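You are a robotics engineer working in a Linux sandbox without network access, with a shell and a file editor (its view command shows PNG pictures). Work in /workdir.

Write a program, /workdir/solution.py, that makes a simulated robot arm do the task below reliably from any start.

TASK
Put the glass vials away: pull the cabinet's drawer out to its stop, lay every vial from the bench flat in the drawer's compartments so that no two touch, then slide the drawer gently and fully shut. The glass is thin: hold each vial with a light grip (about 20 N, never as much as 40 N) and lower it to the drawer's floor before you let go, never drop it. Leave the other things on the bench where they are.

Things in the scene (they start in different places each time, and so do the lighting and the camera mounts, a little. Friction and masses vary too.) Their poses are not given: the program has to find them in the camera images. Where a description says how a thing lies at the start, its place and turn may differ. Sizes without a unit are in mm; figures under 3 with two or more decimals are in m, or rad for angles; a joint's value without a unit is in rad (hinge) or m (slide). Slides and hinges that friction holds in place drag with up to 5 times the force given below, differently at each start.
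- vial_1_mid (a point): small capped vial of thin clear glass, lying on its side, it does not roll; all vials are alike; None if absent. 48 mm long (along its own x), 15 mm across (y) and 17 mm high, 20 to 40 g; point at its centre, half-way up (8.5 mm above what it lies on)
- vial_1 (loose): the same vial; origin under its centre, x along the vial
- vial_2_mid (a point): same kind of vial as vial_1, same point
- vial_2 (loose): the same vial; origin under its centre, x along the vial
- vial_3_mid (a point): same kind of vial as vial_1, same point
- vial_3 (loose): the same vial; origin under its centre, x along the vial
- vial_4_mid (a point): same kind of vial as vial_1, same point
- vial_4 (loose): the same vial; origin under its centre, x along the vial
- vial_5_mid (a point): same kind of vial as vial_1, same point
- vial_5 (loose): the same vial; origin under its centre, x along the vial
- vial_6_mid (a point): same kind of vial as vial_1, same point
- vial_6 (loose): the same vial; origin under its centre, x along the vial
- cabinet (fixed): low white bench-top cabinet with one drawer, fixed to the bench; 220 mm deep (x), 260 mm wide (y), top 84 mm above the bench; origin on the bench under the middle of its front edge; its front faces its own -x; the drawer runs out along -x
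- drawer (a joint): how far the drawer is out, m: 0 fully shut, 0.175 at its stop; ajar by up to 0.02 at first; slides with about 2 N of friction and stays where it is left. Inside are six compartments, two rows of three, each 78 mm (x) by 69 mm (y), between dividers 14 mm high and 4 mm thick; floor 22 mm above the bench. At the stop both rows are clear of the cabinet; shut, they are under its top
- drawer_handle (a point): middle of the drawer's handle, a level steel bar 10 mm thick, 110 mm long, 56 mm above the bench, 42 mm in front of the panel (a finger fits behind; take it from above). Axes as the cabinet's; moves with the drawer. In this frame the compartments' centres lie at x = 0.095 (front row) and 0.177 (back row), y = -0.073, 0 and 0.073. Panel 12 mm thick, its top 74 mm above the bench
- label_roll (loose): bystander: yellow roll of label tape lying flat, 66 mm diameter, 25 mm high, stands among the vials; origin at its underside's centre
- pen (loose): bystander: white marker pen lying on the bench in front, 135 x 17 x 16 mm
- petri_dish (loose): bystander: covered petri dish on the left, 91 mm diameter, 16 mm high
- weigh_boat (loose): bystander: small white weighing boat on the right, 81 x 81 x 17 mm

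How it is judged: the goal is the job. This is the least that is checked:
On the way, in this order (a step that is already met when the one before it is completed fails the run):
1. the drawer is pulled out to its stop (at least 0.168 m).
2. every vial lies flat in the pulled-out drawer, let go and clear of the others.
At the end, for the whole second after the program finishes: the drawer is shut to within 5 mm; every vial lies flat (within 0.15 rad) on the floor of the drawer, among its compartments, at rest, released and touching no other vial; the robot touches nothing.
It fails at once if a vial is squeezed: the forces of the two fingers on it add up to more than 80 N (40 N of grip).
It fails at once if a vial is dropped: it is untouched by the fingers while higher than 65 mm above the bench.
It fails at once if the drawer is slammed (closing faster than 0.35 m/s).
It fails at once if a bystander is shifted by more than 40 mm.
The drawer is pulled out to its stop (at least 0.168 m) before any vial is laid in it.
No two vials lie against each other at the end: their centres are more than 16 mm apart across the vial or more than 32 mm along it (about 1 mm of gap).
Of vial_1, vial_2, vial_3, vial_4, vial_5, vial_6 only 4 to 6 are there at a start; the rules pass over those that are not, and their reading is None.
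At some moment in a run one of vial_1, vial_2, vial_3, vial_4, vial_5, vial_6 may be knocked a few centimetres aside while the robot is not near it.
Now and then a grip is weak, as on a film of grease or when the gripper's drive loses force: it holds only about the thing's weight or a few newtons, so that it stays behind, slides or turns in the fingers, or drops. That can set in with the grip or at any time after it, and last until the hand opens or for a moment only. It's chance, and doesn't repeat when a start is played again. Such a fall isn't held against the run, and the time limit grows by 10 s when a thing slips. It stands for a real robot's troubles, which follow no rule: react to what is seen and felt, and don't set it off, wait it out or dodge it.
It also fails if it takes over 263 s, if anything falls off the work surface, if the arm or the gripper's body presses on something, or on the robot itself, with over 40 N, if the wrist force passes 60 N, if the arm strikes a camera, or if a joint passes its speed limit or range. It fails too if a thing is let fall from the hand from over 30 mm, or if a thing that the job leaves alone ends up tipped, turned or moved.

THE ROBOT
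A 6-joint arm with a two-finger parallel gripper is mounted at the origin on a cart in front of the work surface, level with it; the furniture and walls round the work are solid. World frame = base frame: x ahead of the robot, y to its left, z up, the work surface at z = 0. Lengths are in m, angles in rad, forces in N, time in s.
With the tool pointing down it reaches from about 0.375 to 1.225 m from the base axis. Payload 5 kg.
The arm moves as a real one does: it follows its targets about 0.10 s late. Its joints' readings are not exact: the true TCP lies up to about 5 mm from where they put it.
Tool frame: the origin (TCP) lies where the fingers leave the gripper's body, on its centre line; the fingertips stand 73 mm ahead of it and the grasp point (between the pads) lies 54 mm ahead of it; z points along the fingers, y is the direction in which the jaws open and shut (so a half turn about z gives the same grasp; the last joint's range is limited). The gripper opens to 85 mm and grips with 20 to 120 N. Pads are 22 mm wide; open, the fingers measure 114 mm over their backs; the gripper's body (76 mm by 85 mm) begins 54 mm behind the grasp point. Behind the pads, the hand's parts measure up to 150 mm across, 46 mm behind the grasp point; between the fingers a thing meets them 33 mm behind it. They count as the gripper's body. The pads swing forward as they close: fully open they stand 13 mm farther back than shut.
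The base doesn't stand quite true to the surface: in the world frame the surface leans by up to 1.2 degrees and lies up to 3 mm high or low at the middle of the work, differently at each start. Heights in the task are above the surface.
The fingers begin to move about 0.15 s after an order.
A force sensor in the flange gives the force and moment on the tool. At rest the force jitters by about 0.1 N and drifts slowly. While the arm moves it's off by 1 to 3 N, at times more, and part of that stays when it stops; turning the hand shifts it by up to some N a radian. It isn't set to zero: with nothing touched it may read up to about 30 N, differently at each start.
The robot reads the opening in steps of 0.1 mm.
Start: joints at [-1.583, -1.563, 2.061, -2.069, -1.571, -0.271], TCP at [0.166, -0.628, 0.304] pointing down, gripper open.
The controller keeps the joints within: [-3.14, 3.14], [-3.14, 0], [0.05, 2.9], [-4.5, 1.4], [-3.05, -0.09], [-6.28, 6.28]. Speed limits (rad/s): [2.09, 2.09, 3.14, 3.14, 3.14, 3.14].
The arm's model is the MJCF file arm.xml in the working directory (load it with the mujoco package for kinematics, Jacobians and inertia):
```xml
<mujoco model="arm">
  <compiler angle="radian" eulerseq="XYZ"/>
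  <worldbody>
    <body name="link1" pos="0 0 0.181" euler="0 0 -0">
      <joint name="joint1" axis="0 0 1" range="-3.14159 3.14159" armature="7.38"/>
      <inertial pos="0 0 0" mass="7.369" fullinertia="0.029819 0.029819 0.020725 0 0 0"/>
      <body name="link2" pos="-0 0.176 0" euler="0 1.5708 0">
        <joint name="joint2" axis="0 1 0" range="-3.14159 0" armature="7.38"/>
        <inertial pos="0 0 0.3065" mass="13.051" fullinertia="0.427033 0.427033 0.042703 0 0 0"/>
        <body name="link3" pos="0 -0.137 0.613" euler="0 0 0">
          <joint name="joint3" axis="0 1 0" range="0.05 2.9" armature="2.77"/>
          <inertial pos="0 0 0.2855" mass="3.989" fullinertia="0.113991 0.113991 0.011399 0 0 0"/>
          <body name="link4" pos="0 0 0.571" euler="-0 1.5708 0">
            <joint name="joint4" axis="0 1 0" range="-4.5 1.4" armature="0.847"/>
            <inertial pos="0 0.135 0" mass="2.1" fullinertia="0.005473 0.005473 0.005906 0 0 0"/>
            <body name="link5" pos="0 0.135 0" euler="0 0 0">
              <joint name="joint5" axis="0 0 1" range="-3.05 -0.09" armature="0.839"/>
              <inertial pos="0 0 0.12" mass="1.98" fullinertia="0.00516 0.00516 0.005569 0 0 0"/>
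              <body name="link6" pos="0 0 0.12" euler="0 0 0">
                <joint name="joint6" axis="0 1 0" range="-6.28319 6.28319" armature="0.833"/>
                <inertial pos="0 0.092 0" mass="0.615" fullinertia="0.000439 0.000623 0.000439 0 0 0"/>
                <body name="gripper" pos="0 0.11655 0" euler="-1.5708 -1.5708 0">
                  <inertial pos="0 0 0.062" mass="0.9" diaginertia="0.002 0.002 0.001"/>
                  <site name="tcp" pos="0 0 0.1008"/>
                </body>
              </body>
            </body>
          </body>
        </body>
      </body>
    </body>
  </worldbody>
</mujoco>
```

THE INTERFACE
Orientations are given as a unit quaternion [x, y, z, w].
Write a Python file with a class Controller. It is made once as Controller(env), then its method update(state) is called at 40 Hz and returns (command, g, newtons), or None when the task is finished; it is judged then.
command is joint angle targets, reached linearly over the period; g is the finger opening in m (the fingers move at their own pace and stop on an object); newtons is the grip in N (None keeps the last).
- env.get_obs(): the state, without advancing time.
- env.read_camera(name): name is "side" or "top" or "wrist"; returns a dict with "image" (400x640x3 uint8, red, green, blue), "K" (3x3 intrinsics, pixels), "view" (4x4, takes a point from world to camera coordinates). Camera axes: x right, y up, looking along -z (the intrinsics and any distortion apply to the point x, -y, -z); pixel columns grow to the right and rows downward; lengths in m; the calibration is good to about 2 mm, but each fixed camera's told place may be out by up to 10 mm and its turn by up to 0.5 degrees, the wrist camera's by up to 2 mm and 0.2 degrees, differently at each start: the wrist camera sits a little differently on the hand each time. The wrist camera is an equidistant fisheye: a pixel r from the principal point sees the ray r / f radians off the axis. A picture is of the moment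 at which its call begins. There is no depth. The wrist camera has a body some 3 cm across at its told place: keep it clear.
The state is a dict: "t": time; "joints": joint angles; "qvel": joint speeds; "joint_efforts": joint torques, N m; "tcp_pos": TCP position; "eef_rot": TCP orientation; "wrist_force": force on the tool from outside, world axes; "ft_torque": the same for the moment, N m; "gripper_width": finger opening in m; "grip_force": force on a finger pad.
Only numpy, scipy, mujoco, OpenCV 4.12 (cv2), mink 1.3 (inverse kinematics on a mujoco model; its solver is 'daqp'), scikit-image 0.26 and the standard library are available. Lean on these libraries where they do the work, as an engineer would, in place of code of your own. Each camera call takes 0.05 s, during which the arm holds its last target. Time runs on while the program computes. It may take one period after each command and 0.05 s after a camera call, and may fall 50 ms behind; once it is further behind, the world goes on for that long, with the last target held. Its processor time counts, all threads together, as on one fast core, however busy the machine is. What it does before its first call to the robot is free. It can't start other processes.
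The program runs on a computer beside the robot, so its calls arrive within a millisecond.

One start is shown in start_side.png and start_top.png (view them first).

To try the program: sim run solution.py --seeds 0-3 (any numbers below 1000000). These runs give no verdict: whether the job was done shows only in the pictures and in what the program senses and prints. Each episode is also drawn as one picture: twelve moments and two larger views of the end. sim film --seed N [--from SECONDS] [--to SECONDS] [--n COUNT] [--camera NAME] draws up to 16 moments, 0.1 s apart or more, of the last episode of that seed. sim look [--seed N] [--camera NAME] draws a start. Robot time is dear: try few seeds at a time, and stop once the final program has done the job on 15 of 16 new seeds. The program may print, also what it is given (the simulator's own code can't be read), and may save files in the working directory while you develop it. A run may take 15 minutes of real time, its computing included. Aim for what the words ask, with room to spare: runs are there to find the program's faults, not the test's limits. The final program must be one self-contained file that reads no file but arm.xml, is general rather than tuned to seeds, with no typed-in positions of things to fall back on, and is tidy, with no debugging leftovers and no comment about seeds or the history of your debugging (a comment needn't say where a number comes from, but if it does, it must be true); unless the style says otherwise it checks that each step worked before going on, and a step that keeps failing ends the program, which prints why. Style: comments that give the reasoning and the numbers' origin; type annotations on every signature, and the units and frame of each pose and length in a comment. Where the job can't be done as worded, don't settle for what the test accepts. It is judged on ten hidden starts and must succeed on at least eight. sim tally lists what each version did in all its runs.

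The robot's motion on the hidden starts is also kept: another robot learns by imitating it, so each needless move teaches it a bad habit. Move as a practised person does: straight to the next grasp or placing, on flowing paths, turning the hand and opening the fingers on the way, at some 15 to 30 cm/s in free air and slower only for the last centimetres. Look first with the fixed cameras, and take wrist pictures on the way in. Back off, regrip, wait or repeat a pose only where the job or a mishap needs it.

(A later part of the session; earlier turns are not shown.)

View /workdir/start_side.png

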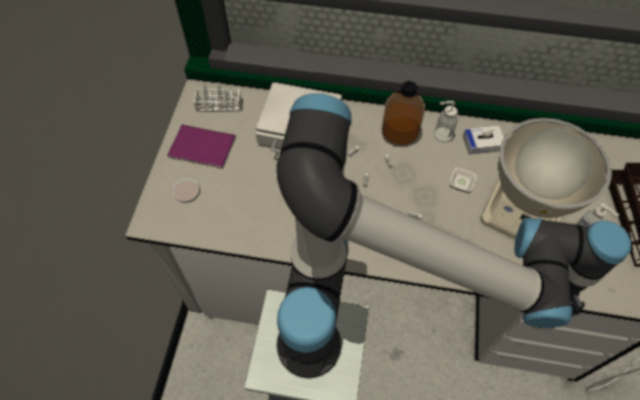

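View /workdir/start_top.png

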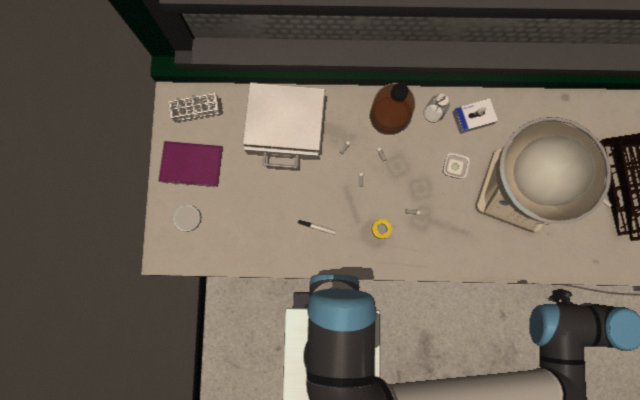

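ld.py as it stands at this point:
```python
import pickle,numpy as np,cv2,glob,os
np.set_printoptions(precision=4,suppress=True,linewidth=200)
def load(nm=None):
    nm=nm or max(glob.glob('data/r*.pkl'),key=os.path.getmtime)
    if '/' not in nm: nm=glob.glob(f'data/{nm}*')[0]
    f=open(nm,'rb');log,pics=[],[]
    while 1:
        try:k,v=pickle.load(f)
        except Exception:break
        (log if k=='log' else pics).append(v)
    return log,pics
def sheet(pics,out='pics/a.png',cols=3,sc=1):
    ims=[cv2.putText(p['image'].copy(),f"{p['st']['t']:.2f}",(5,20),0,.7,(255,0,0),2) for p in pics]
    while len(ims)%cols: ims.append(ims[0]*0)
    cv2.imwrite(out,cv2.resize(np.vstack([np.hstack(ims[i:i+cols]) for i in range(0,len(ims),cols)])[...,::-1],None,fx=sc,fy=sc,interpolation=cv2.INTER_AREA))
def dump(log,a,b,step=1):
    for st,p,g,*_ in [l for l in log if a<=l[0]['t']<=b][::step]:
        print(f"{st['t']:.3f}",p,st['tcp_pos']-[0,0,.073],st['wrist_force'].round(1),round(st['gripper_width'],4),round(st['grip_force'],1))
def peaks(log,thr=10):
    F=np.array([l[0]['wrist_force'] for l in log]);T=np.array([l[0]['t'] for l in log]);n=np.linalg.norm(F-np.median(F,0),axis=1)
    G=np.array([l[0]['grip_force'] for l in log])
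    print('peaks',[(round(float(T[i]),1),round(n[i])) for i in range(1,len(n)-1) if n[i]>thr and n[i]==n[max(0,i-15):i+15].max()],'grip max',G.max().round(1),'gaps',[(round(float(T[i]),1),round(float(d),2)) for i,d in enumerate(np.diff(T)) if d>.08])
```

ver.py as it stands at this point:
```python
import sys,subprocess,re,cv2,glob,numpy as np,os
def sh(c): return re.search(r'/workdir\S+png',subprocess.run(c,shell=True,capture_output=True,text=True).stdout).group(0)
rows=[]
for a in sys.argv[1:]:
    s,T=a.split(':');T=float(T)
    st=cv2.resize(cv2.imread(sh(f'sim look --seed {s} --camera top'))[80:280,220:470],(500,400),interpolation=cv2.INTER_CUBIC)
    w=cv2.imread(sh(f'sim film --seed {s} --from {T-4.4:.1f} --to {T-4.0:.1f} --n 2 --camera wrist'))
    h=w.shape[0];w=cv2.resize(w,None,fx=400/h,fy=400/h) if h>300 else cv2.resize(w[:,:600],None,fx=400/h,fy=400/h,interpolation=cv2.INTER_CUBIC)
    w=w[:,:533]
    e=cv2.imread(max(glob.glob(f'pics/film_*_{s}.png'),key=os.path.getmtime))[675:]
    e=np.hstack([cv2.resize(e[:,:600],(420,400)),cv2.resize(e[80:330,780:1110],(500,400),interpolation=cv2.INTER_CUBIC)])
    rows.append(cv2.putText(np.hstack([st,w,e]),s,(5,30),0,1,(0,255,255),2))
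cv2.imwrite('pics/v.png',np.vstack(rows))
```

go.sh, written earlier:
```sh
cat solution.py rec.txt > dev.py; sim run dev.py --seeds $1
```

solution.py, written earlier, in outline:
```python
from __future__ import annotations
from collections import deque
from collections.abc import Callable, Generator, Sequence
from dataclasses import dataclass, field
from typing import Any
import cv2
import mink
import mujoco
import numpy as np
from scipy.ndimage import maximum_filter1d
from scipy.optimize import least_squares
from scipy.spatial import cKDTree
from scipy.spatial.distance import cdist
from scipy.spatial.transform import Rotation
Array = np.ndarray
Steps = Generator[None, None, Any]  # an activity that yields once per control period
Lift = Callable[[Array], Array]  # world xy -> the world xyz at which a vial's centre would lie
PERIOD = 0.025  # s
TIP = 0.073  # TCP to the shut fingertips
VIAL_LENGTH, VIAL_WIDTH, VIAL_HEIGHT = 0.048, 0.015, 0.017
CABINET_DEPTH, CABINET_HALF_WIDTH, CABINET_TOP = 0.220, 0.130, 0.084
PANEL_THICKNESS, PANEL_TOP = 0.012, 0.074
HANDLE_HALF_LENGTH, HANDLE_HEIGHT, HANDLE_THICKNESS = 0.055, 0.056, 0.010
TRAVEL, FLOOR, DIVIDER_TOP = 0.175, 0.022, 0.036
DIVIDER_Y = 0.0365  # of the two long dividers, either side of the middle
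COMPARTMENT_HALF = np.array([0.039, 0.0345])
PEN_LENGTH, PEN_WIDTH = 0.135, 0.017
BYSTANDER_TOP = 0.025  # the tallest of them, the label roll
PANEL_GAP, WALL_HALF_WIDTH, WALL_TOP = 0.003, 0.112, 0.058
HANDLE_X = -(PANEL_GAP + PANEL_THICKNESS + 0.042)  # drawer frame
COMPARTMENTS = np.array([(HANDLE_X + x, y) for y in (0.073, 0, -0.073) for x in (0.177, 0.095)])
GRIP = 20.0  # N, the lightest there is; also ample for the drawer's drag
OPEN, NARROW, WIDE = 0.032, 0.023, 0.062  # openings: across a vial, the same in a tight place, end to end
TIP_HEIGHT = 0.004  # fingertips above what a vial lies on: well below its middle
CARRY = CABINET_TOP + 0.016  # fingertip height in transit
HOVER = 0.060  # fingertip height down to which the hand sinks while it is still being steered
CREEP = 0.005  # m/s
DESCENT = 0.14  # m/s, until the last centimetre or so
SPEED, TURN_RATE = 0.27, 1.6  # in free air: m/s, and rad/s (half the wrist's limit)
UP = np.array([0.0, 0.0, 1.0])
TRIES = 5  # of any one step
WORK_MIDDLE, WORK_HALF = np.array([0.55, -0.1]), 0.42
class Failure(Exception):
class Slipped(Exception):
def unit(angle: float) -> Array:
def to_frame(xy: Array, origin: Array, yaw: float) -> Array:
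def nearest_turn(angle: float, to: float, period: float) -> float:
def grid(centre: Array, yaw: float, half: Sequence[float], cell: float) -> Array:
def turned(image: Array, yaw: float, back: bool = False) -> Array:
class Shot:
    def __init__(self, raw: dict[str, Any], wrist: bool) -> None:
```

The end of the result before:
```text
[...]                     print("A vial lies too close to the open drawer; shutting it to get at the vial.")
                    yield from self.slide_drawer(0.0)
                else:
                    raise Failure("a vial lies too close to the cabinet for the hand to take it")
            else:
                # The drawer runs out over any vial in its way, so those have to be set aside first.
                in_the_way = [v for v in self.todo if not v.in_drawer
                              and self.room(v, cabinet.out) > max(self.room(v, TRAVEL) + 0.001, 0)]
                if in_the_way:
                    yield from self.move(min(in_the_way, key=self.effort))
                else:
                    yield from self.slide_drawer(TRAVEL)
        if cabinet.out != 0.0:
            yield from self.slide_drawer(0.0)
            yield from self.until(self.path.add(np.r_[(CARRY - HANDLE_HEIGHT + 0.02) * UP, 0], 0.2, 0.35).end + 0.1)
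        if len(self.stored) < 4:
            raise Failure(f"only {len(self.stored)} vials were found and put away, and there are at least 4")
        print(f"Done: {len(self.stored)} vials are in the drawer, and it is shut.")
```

```bash
cd /workdir && cat lay2.py; ls looks2 | head -3; sim look --seed 710 --camera top; sim look --seed 710 --camera side; sim film --seed 710 --from 19.5 --to 21.5 --n 8 --camera wrist; cat go.sh
```

```text
from ld import *
import solution as S, sys,time
def run(g):
    try:
        while 1: next(g)
    except StopIteration as e: return e.value
d=pickle.load(open('data/s3.pkl','rb'));ref=d['top']
class Env:
    def get_obs(s): return d['obs']
    def read_camera(s,n): return dict(ref,image=im)
th=[];counts={}
for f in sorted(glob.glob(sys.argv[1])):
    im=cv2.imread(f)[...,::-1].copy();s=S.Shot(dict(ref,image=im),False)
    C=S.Controller(Env());run(C.survey());c=C.cabinet;V=C.todo;counts[f[-7:-4]]=len(V);c.hide(s);sp=np.diff(C.bench_tint(s))[0]
    if sp>.022: print(f,'spread',sp)
    H=[v for v in V if C.room(v,.175)<.004]
    hh=[(c.to_drawer(v.xy).round(3).tolist(),round(S.nearest_turn(v.yaw-c.yaw,0,np.pi),2),round(C.best_grasp(v,c.obstacles(c.out)).clearance,3),C.best_grasp(v,c.obstacles(c.out)).endwise) for v in H]
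    clr=min(C.best_grasp(v,C.obstacles(c.out,v)).clearance for v in V)
    if hh or clr<.003: print(f[-7:-4],len(V),'contrast',round(min(v.contrast for v in V),2),'clr',round(clr,3),hh)
    for u in s.project(C.on_bench(C.clutter[:,:2]))[::2]: im[int(u[1]+.5),int(u[0]+.5)]=(0,0,255)
    for v in V: cv2.circle(im,tuple(s.project(C.on_bench(v.xy)).round().astype(int).tolist()),10,(255,0,0),1)
    th.append(cv2.putText(cv2.resize(im[105:265,280:470] if len(sys.argv)<3 else im[60:300,180:520],None,fx=1.65,fy=1.65,interpolation=cv2.INTER_CUBIC),f[-7:-4],(3,14),0,.5,(255,255,0),1))
while len(th)%24: th.append(th[0]*0)
for k in range(0,len(th),24): cv2.imwrite(f'pics/m{k//24}.png',np.vstack([np.hstack(th[i:i+6]) for i in range(k,k+24,6)])[...,::-1])
print(counts)
100.png
101.png
102.png
picture: /workdir/pics/look_144.png
picture: /workdir/pics/look_145.png
picture: /workdir/pics/part_33_710.png
cat solution.py rec.txt > dev.py; sim run dev.py --seeds $1
```

```bash
cd /workdir && cp pics/look_144.png looks2/710.png && python - <<'E'
import cv2,numpy as np
a=cv2.imread('pics/look_144.png');b=cv2.imread('pics/look_145.png');print(a.shape,b.shape)
cv2.imwrite('pics/t.png',np.hstack([cv2.resize(a[60:260,240:520],None,fx=3.5,fy=3.5,interpolation=cv2.INTER_CUBIC),cv2.resize(b[60:260,260:540],None,fx=3.5,fy=3.5,interpolation=cv2.INTER_CUBIC)]))
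from ld import *
d=pickle.load(open('data/s3.pkl','rb'))
import solution as S
for k in ('top','side'):
    s=S.Shot(d[k],False);print(k,s.eye,s.K)
E
```

View /workdir/pics/t.png

View /workdir/pics/part_33_710.png

```text
(400, 640, 3) (400, 640, 3)
top [0.2939 0.0507 1.65  ] [[473.6778   0.     313.8666]
 [  0.     473.6778 199.3056]
 [  0.       0.       1.    ]]
side [-0.4749 -0.1031  1.6131] [[549.4485   0.     316.0205]
 [  0.     549.4485 190.7782]
 [  0.       0.       1.    ]]
```

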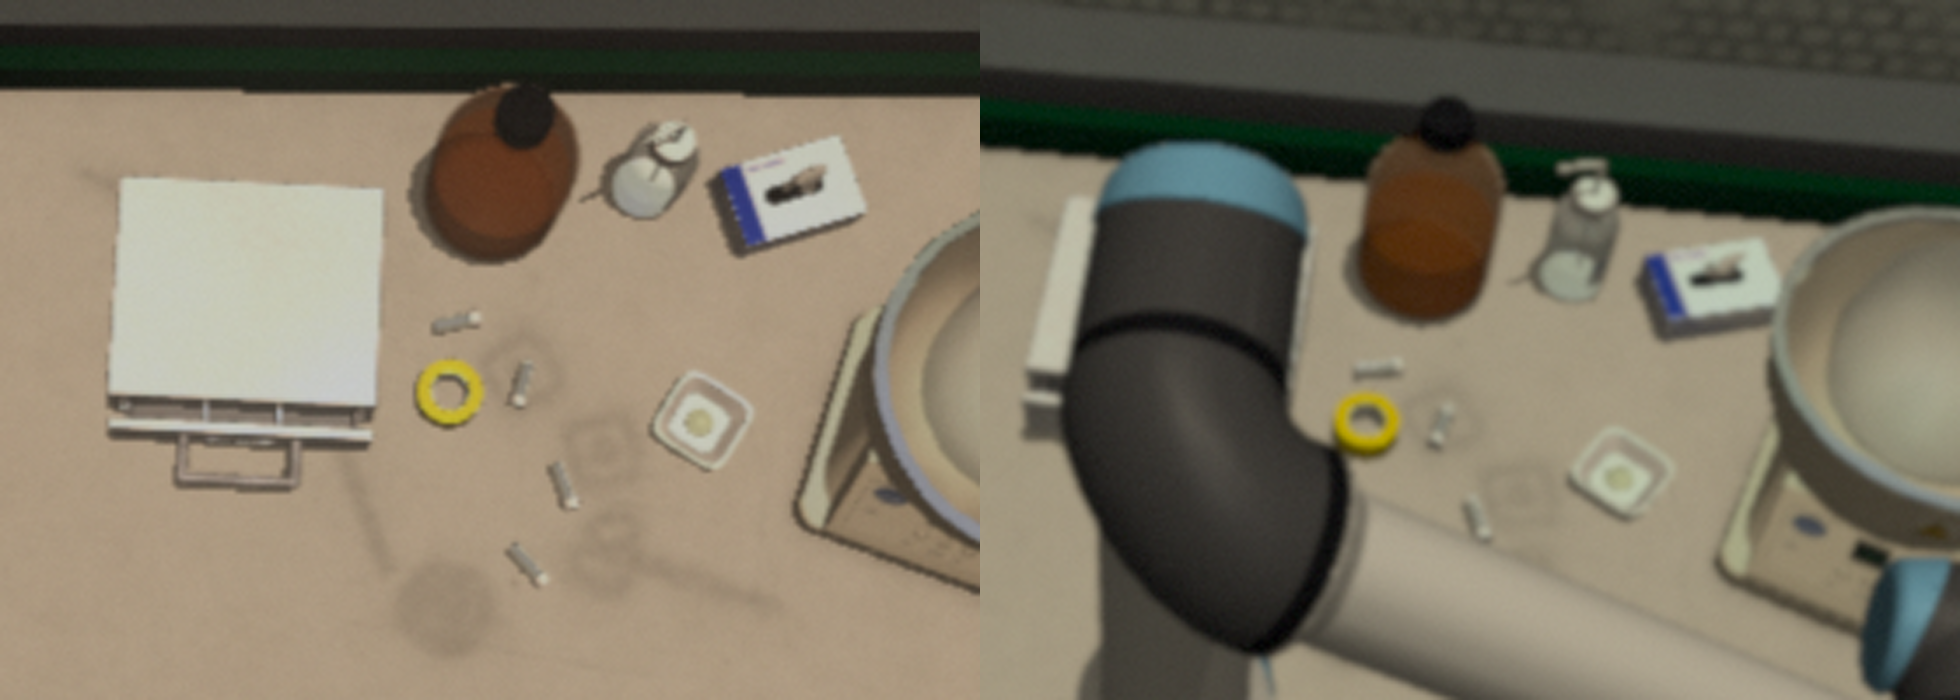

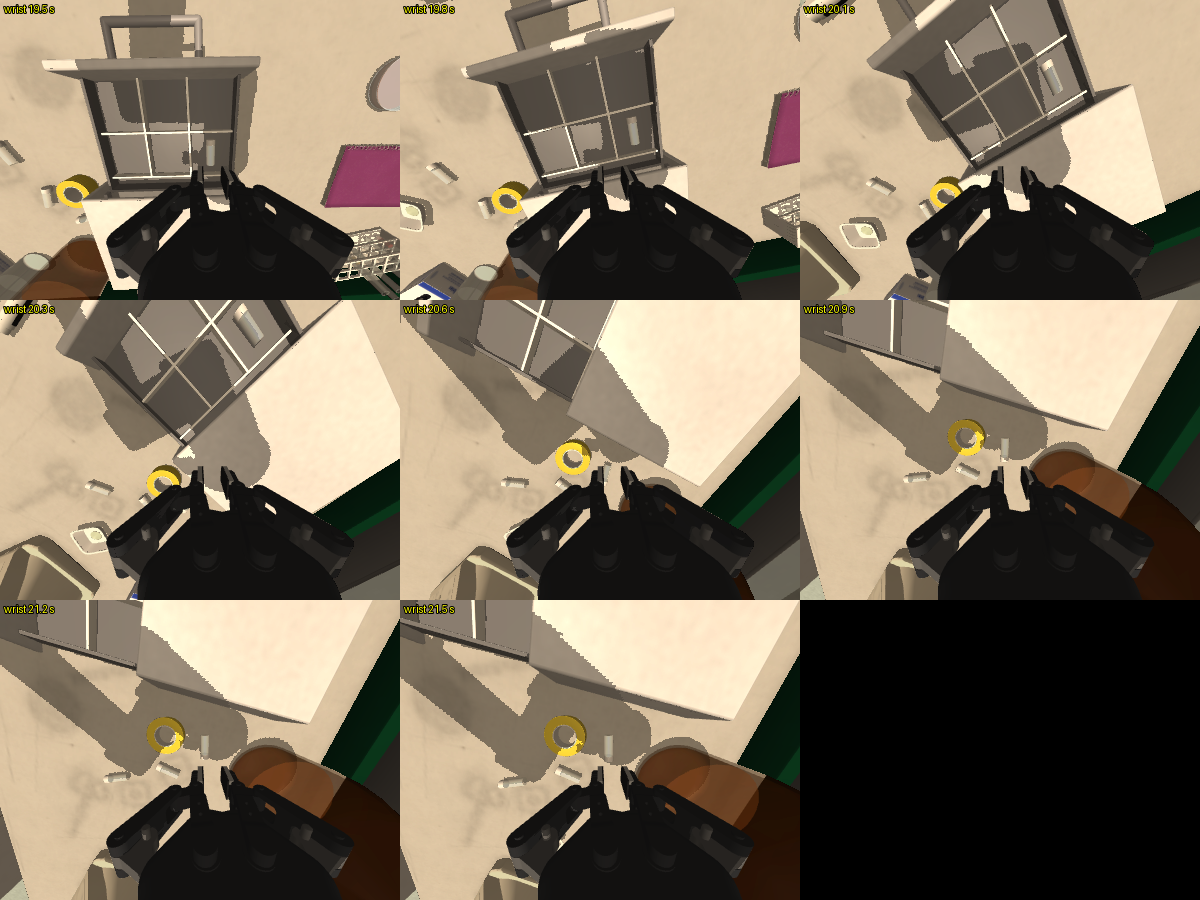

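```bash
cd /workdir && cat > tall.py <<'E'
from ld import *
import solution as S, sys
from scipy.spatial.distance import cdist
def run(g):
    try:
        while 1: next(g)
    except StopIteration as e: return e.value
d=pickle.load(open('data/s3.pkl','rb'));ref=d['top']
class Env:
    def get_obs(s): return d['obs']
    def read_camera(s,n): return dict(ref,image=im)
R=[]
for f in sorted(glob.glob('looks2/*.png')):
    im=cv2.imread(f)[...,::-1].copy();s=S.Shot(dict(ref,image=im),False)
    C=S.Controller(Env());run(C.survey());C.cabinet.hide(s)
    xy=S.grid(S.WORK_MIDDLE,0,(.42,.42),.004);t,b=s.sample(s.tint,C.on_bench(xy));l,u=C.bench_tint(s)
    m=((t<l-.15)&~b).astype(np.uint8)
    m=cv2.morphologyEx(m,cv2.MORPH_OPEN,cv2.getStructuringElement(cv2.MORPH_ELLIPSE,(15,15)))>0
    P=xy[m]
    if not len(P): print(f,'none');continue
    ds=[cdist([v.xy],P).min() for v in C.todo];k=np.argmin(ds);v=C.todo[k]
    R.append((round(ds[k],3),f[-7:-4],v.xy.round(3).tolist(),round(v.yaw,2),P.min(0).round(2).tolist(),P.max(0).round(2).tolist()))
for r in sorted(R)[:20]: print(r)
E
python tall.py
```

```text
(np.float64(0.07), '440', [0.712, -0.19], 1.11, [0.78, -0.27], [0.95, -0.12])
(np.float64(0.071), '710', [0.693, -0.134], 1.77, [0.76, -0.26], [0.91, -0.11])
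(np.float64(0.072), '411', [0.695, -0.147], 2.46, [0.77, -0.25], [0.92, -0.1])
(np.float64(0.073), '101', [0.7, -0.1], 1.07, [0.76, -0.25], [0.91, -0.1])
(np.float64(0.074), '421', [0.688, -0.131], 2.64, [0.76, -0.25], [0.91, -0.1])
(np.float64(0.077), '410', [0.693, -0.149], 2.03, [0.77, -0.25], [0.92, -0.1])
(np.float64(0.077), '424', [0.723, -0.105], 1.21, [0.79, -0.25], [0.95, -0.1])
(np.float64(0.078), '124', [0.695, -0.116], 2.38, [0.76, -0.27], [0.91, -0.12])
(np.float64(0.081), '400', [0.689, -0.188], 1.05, [0.77, -0.28], [0.93, -0.12])
(np.float64(0.082), '446', [0.684, -0.172], 1.46, [0.77, -0.26], [0.93, -0.11])
(np.float64(0.084), '426', [0.711, -0.119], 0.85, [0.78, -0.26], [0.94, -0.11])
(np.float64(0.084), '431', [0.699, -0.205], 1.96, [0.78, -0.26], [0.94, -0.11])
(np.float64(0.085), '118', [0.677, -0.178], 2.33, [0.76, -0.25], [0.92, -0.1])
(np.float64(0.088), '447', [0.692, -0.098], 1.31, [0.76, -0.26], [0.92, -0.11])
(np.float64(0.09), '108', [0.692, -0.243], 2.37, [0.77, -0.28], [0.93, -0.13])
(np.float64(0.092), '414', [0.67, -0.175], -2.72, [0.76, -0.26], [0.91, -0.11])
(np.float64(0.093), '439', [0.695, -0.124], 2.54, [0.77, -0.28], [0.93, -0.13])
(np.float64(0.093), '443', [0.715, -0.083], 1.94, [0.79, -0.25], [0.94, -0.1])
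(np.float64(0.099), '405', [0.67, -0.158], 2.41, [0.77, -0.27], [0.93, -0.12])
(np.float64(0.107), '465', [0.668, -0.205], 2.97, [0.77, -0.28], [0.94, -0.12])
```

```bash
cd /workdir && cat rec.txt; cat ld.py; sh go.sh 710
```

```text


import pickle as _pk, os as _os
np.set_printoptions(precision=4, suppress=True, linewidth=200)
_Base = Controller
class _Env:
    def __init__(s, env, owner): s.e, s.o = env, owner
    def get_obs(s): return s.e.get_obs()
    def read_camera(s, n):
        c = s.e.read_camera(n); _pk.dump(('pic', dict(c, name=n, st=s.o.state)), s.o._f); return c
class Controller(_Base):
    def __init__(s, env):
        import time
        nm = f"data/r{int(time.time())%100000}_{_os.getpid()%1000}.pkl"; print(nm)
        s._f = open(nm, 'wb', buffering=0)
        super().__init__(_Env(env, s))
    def update(s, st):
        try: r = super().update(st)
        except Exception:
            import traceback; print(traceback.format_exc()); r = None
        _pk.dump(('log', (st, s.path.at(s.path.now), s.opening, s.path.now, s.cabinet.pose.copy() if hasattr(s, 'cabinet') else None)), s._f)
        return r
    def feel(s, way, legs, start=0.0, drawer=False):
        t0 = s.state['t']; f0 = np.mean(s.forces, 0)
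        r = yield from super().feel(way, legs, start, drawer)
        tip = s.fingertips()
        print(f"  {t0:.1f}-{s.state['t']:.1f} feel {'drawer' if drawer else 'held' if s.held_width else 'empty'} {r} h={1e3*(tip[2]-s.bench.z(tip)):.1f} legs", np.round([l[0]*1e3 for l in legs], 1), 'plane', s.bench.plane, f"out {s.cabinet.to_drawer(tip)[0]-HANDLE_X-s.cabinet.out:.4f}" if drawer else '', s.cabinet.pose if drawer else '')
        return r
    def sight(s, v, passing):
        old = v.xy.copy(); r = yield from super().sight(v, passing)
        print(f"  {s.state['t']:.1f} sight", r, v.xy, ((v.xy-old)*1e3).round(1), round(v.slant, 2))
        return r
    def close_fingers(s):
        r = yield from super().close_fingers(); print(f"  {s.state['t']:.1f} grip {r:.4f} {s.state['grip_force']:.1f}"); return r
    def search(s, v):
        r = yield from super().search(v)
        print(f"  {s.state['t']:.1f} found", s.cabinet.to_drawer(v.xy), round(v.yaw - s.cabinet.yaw, 2), 'in' if v.in_drawer else 'bench', 'stored' if v in s.stored else '')
import pickle,numpy as np,cv2,glob,os
np.set_printoptions(precision=4,suppress=True,linewidth=200)
def load(nm=None):
    nm=nm or max(glob.glob('data/r*.pkl'),key=os.path.getmtime)
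    if '/' not in nm: nm=glob.glob(f'data/{nm}*')[0]
    f=open(nm,'rb');log,pics=[],[]
    while 1:
        try:k,v=pickle.load(f)
        except Exception:break
        (log if k=='log' else pics).append(v)
    return log,pics
def sheet(pics,out='pics/a.png',cols=3,sc=1):
    ims=[cv2.putText(p['image'].copy(),f"{p['st']['t']:.2f}",(5,20),0,.7,(255,0,0),2) for p in pics]
    while len(ims)%cols: ims.append(ims[0]*0)
    cv2.imwrite(out,cv2.resize(np.vstack([np.hstack(ims[i:i+cols]) for i in range(0,len(ims),cols)])[...,::-1],None,fx=sc,fy=sc,interpolation=cv2.INTER_AREA))
def dump(log,a,b,step=1):
    for st,p,g,*_ in [l for l in log if a<=l[0]['t']<=b][::step]:
        print(f"{st['t']:.3f}",p,st['tcp_pos']-[0,0,.073],st['wrist_force'].round(1),round(st['gripper_width'],4),round(st['grip_force'],1))
def peaks(log,thr=10):
    F=np.array([l[0]['wrist_force'] for l in log]);T=np.array([l[0]['t'] for l in log]);n=np.linalg.norm(F-np.median(F,0),axis=1)
    G=np.array([l[0]['grip_force'] for l in log])
    print('peaks',[(round(float(T[i]),1),round(n[i])) for i in range(1,len(n)-1) if n[i]>thr and n[i]==n[max(0,i-15):i+15].max()],'grip max',G.max().round(1),'gaps',[(round(float(T[i]),1),round(float(d),2)) for i,d in enumerate(np.diff(T)) if d>.08])
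seed 710: stopped at 21.52 s: the arm or the gripper's body pressed on something with over 40 N (gripper body on brown_bottle_c1) (21.52 s)
  peaks (forces smoothed over 0.04 s; joint_speed as a share of its limit): {'wrist_N': 36.33, 'joint_speed': 0.37}
  printed:
    data/r37574_912.pkl
      4.1-4.7 feel empty False h=44.5 legs [41.6] plane [0.0018 0.0011 0.0034]  
      5.1 grip 0.0091 27.6
      5.1-8.5 feel drawer True h=38.3 legs [142.2 149.2 164.2] plane [0.0018 0.0011 0.0034] out -0.1743 [ 0.6013  0.0591 -0.001  -0.0426  0.0129 -0.011   0.0188]
      9.8 sight False [ 0.4563 -0.2257] [0. 0.] inf
      10.2 sight True [ 0.4521 -0.2275] [-4.2 -1.9] 0.25
      10.7 sight True [ 0.4512 -0.2236] [-1.  4.] 0.34
      10.7-13.3 feel empty True h=2.1 legs [49.1 72. ] plane [0.0016 0.0102 0.0025]  
      13.8 grip 0.0143 25.1
      15.9-18.6 feel held True h=24.6 legs [22.3 28.5 59. ] plane [ 0.0033  0.0089 -0.0049]  
      20.1 sight False [ 0.704  -0.1571] [0. 0.] inf
      20.5 sight False [ 0.704  -0.1571] [0. 0.] inf
      21.0 sight True [ 0.6972 -0.159 ] [-6.8 -2. ] 0.33
seed 710 drawn, picture: /workdir/pics/film_67_710.png
1 run
```

```bash
cd /workdir && python - <<'E'
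from ld import *
import solution as S
log,pics=load('r37574')
dump(log,20.9,21.6,2)
print([ (p['name'],round(p['st']['t'],2)) for p in pics])
st=log[-1][0];print(st['ft_torque']-log[-12][0]['ft_torque'],st['wrist_force']-log[-12][0]['wrist_force'])
# overhead rectifications
def rect(p,wrist,z):
    s=S.Shot(p,wrist);xy=S.grid(np.array([.78,-.18]),0,(.2,.2),.0005)
    px=s.project(np.dstack([xy,np.full(xy.shape[:2],z)])).astype(np.float32)
    im=cv2.remap(p['image'],px,None,cv2.INTER_CUBIC)
    tip=log[-1][0]['tcp_pos'];h=log[-1][1][3]
    def P(q): return (int((q[1]+.38)/.0005),int((q[0]-.58)/.0005))
    if wrist:
      c=np.array([[a,b] for a,b in ((-.014,-.067),(.014,-.067),(.014,.067),(-.014,.067))])@np.array([S.unit(h),S.unit(h+np.pi/2)])+tip[:2]
      cv2.polylines(im,[np.array([P(q) for q in c])],True,(255,0,0),1)
    return im[::-1,::-1]
cv2.imwrite('pics/t.png',np.hstack([rect(pics[0],False,0.003),rect(pics[-1],True,0.003)])[...,::-1])
E
```

View /workdir/pics/t.png

```text
20.900 [ 0.7053 -0.1629  0.1049 -4.4954] [ 0.7027 -0.1579  0.1049] [-2.8  0.7 -3.3] 0.023 0.0
21.000 [ 0.7053 -0.163   0.1049 -4.4954] [ 0.7049 -0.1622  0.1049] [-3.5  2.1 -3.4] 0.023 0.0
21.050 [ 0.705  -0.1632  0.1046 -4.4961] [ 0.7052 -0.1628  0.1049] [-3.4  1.7 -3.6] 0.023 0.0
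21.100 [ 0.7042 -0.1642  0.1035 -4.4982] [ 0.7052 -0.163   0.1048] [-3.4  2.7 -3. ] 0.023 0.0
21.150 [ 0.7029 -0.1657  0.1012 -4.5017] [ 0.705  -0.1634  0.1045] [-3.1  2.1 -2.5] 0.023 0.0
21.200 [ 0.7015 -0.1674  0.0979 -4.5057] [ 0.7044 -0.1642  0.1035] [-3.4  1.5 -2. ] 0.023 0.0
21.250 [ 0.7003 -0.1688  0.0938 -4.509 ] [ 0.7033 -0.1655  0.1016] [-3.1  2.  -2.3] 0.023 0.0
21.300 [ 0.6996 -0.1696  0.0894 -4.5108] [ 0.702  -0.167   0.0986] [-2.9  1.8 -2.4] 0.023 0.0
21.350 [ 0.6994 -0.1698  0.0849 -4.5113] [ 0.7009 -0.1683  0.0948] [-2.4  1.  -2.2] 0.023 0.0
21.400 [ 0.6994 -0.1698  0.0805 -4.5113] [ 0.7    -0.1692  0.0906] [-2.4  1.3 -2.5] 0.023 0.0
21.450 [ 0.6994 -0.1698  0.076  -4.5113] [ 0.6997 -0.1696  0.0862] [-3.2  1.7 -2.8] 0.023 0.0
[('top', 0.03), ('wrist', 3.23), ('wrist', 3.58), ('wrist', 3.92), ('wrist', 9.8), ('wrist', 10.25), ('wrist', 10.7), ('wrist', 15.8), ('wrist', 20.0), ('wrist', 20.45), ('wrist', 20.9)]
[-0.081   0.0331 -0.011 ] [ 0.9331  0.1247 -1.4339]
```

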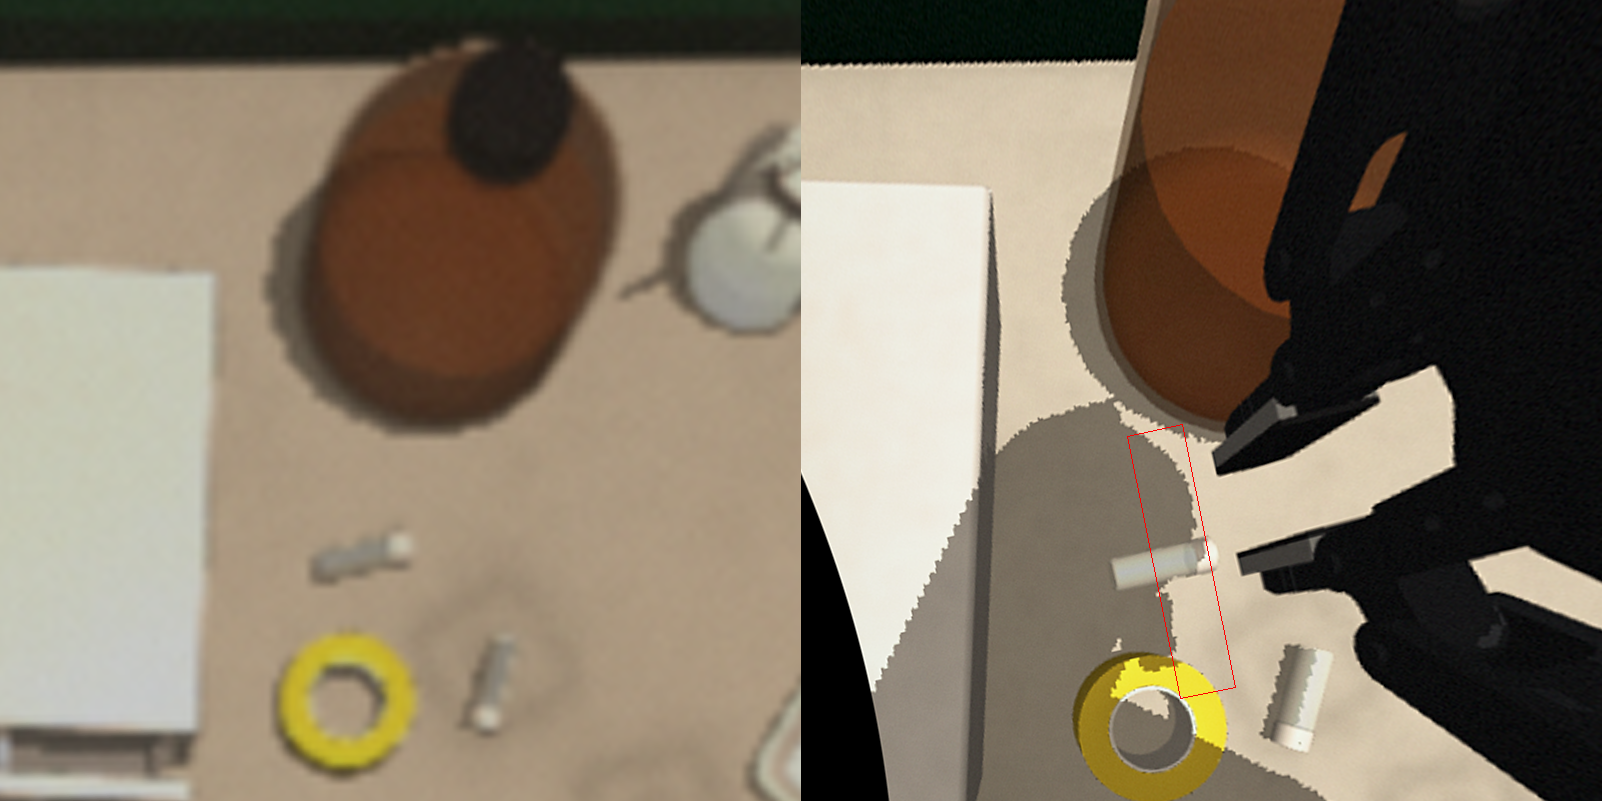

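```bash
cd /workdir && md5sum solution.py && timeout 400 sim run solution.py --seeds 712-715; timeout 30 sim tally | tail -40
```

```text
f6a3839f604091e6f2ca16b390061654  solution.py
seed 712: ran (51.3 s)
  peaks (forces smoothed over 0.04 s; joint_speed as a share of its limit): {'wrist_N': 14.93, 'joint_speed': 0.49}
  printed:
    Done: 4 vials are in the drawer, and it is shut.
seed 713: ran (76.45 s)
  peaks (forces smoothed over 0.04 s; joint_speed as a share of its limit): {'wrist_N': 24.39, 'joint_speed': 0.57}
  printed:
    Done: 6 vials are in the drawer, and it is shut.
seed 714: ran (52.95 s)
  peaks (forces smoothed over 0.04 s; joint_speed as a share of its limit): {'wrist_N': 19.01, 'joint_speed': 0.48}
  printed:
    Done: 4 vials are in the drawer, and it is shut.
seed 715: ran (50.6 s)
  peaks (forces smoothed over 0.04 s; joint_speed as a share of its limit): {'wrist_N': 27.28, 'joint_speed': 0.5}
  printed:
    Done: 4 vials are in the drawer, and it is shut.
seed 712 drawn, picture: /workdir/pics/film_71_712.png
seed 713 drawn, picture: /workdir/pics/film_71_713.png
seed 714 drawn, picture: /workdir/pics/film_71_714.png
seed 715 drawn, picture: /workdir/pics/film_71_715.png
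4 run
versions 1-11: 24 runs
version 12, dev.py: 2 runs, on seeds 108,132; peak wrist force 60 N, highest fall 0 mm, largest shift of a thing to be left alone 0 mm
version 13, dev.py: 1 runs, on seeds 132; peak wrist force 26 N, highest fall 0 mm, largest shift of a thing to be left alone 0 mm
version 14, solution.py: 4 runs, on seeds 300-303; peak wrist force 47 N, highest fall 0 mm, largest shift of a thing to be left alone 0 mm
version 15, dev.py: 2 runs, on seeds 300,302; peak wrist force 20 N, highest fall 0 mm, largest shift of a thing to be left alone 0 mm
version 16, solution.py: 4 runs, on seeds 500-503; peak wrist force 21 N, highest fall 0 mm, largest shift of a thing to be left alone 1 mm
version 17, dev.py: 1 runs, on seeds 501; peak wrist force 20 N, highest fall 0 mm, largest shift of a thing to be left alone 0 mm
version 18, dev.py: 2 runs, on seeds 501,503; peak wrist force 20 N, highest fall 0 mm, largest shift of a thing to be left alone 0 mm
version 19, solution.py: 12 runs, on seeds 600-611; peak wrist force 64 N, highest fall 0 mm, largest shift of a thing to be left alone 0 mm
version 20, dev.py: 1 runs, on seeds 610; peak wrist force 15 N, highest fall 0 mm, largest shift of a thing to be left alone 0 mm
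version 21, dev.py: 1 runs, on seeds 610; peak wrist force 21 N, highest fall 0 mm, largest shift of a thing to be left alone 0 mm
version 22, solution.py as it stands: 16 runs, on seeds 700-715; peak wrist force 36 N, highest fall 0 mm, largest shift of a thing to be left alone 0 mm
version 23, dev.py: 1 runs, on seeds 710; peak wrist force 36 N, highest fall 0 mm, largest shift of a thing to be left alone 0 mm
```

```bash
cd /workdir && timeout 170 python ver.py 712:51.3 713:76.45 714:52.95 715:50.6; ls -l pics/v.png; md5sum solution.py
```

View /workdir/pics/v.png

```text
-rw-r--r-- 1 agent agent 3115685 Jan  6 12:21 pics/v.png
f6a3839f604091e6f2ca16b390061654  solution.py
```

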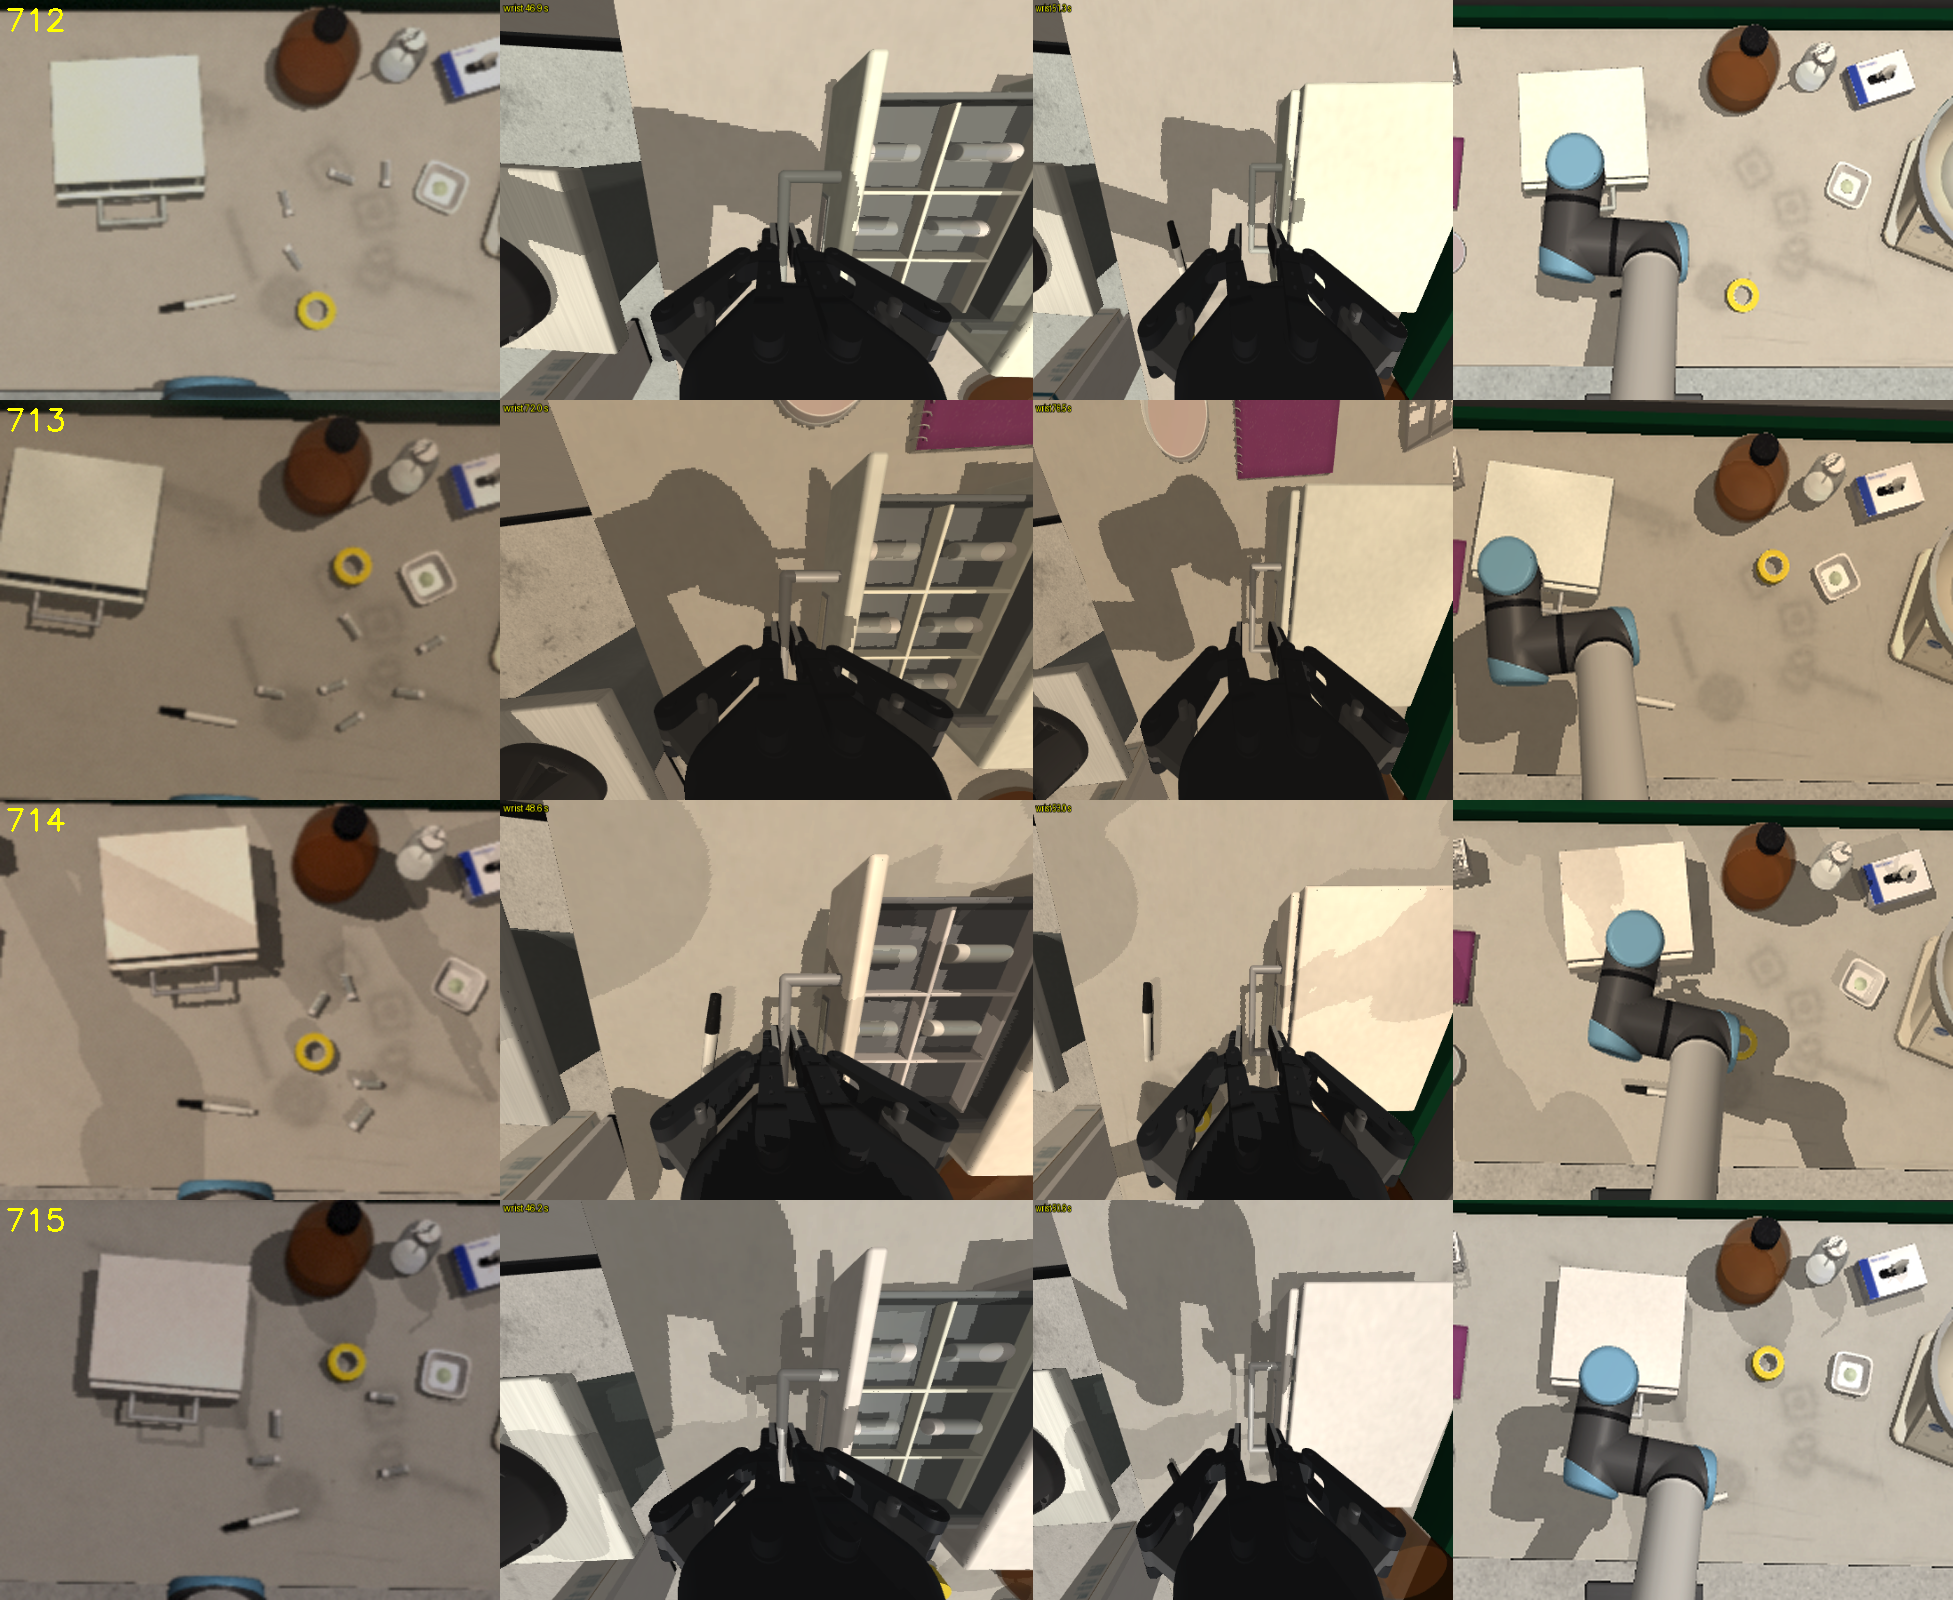

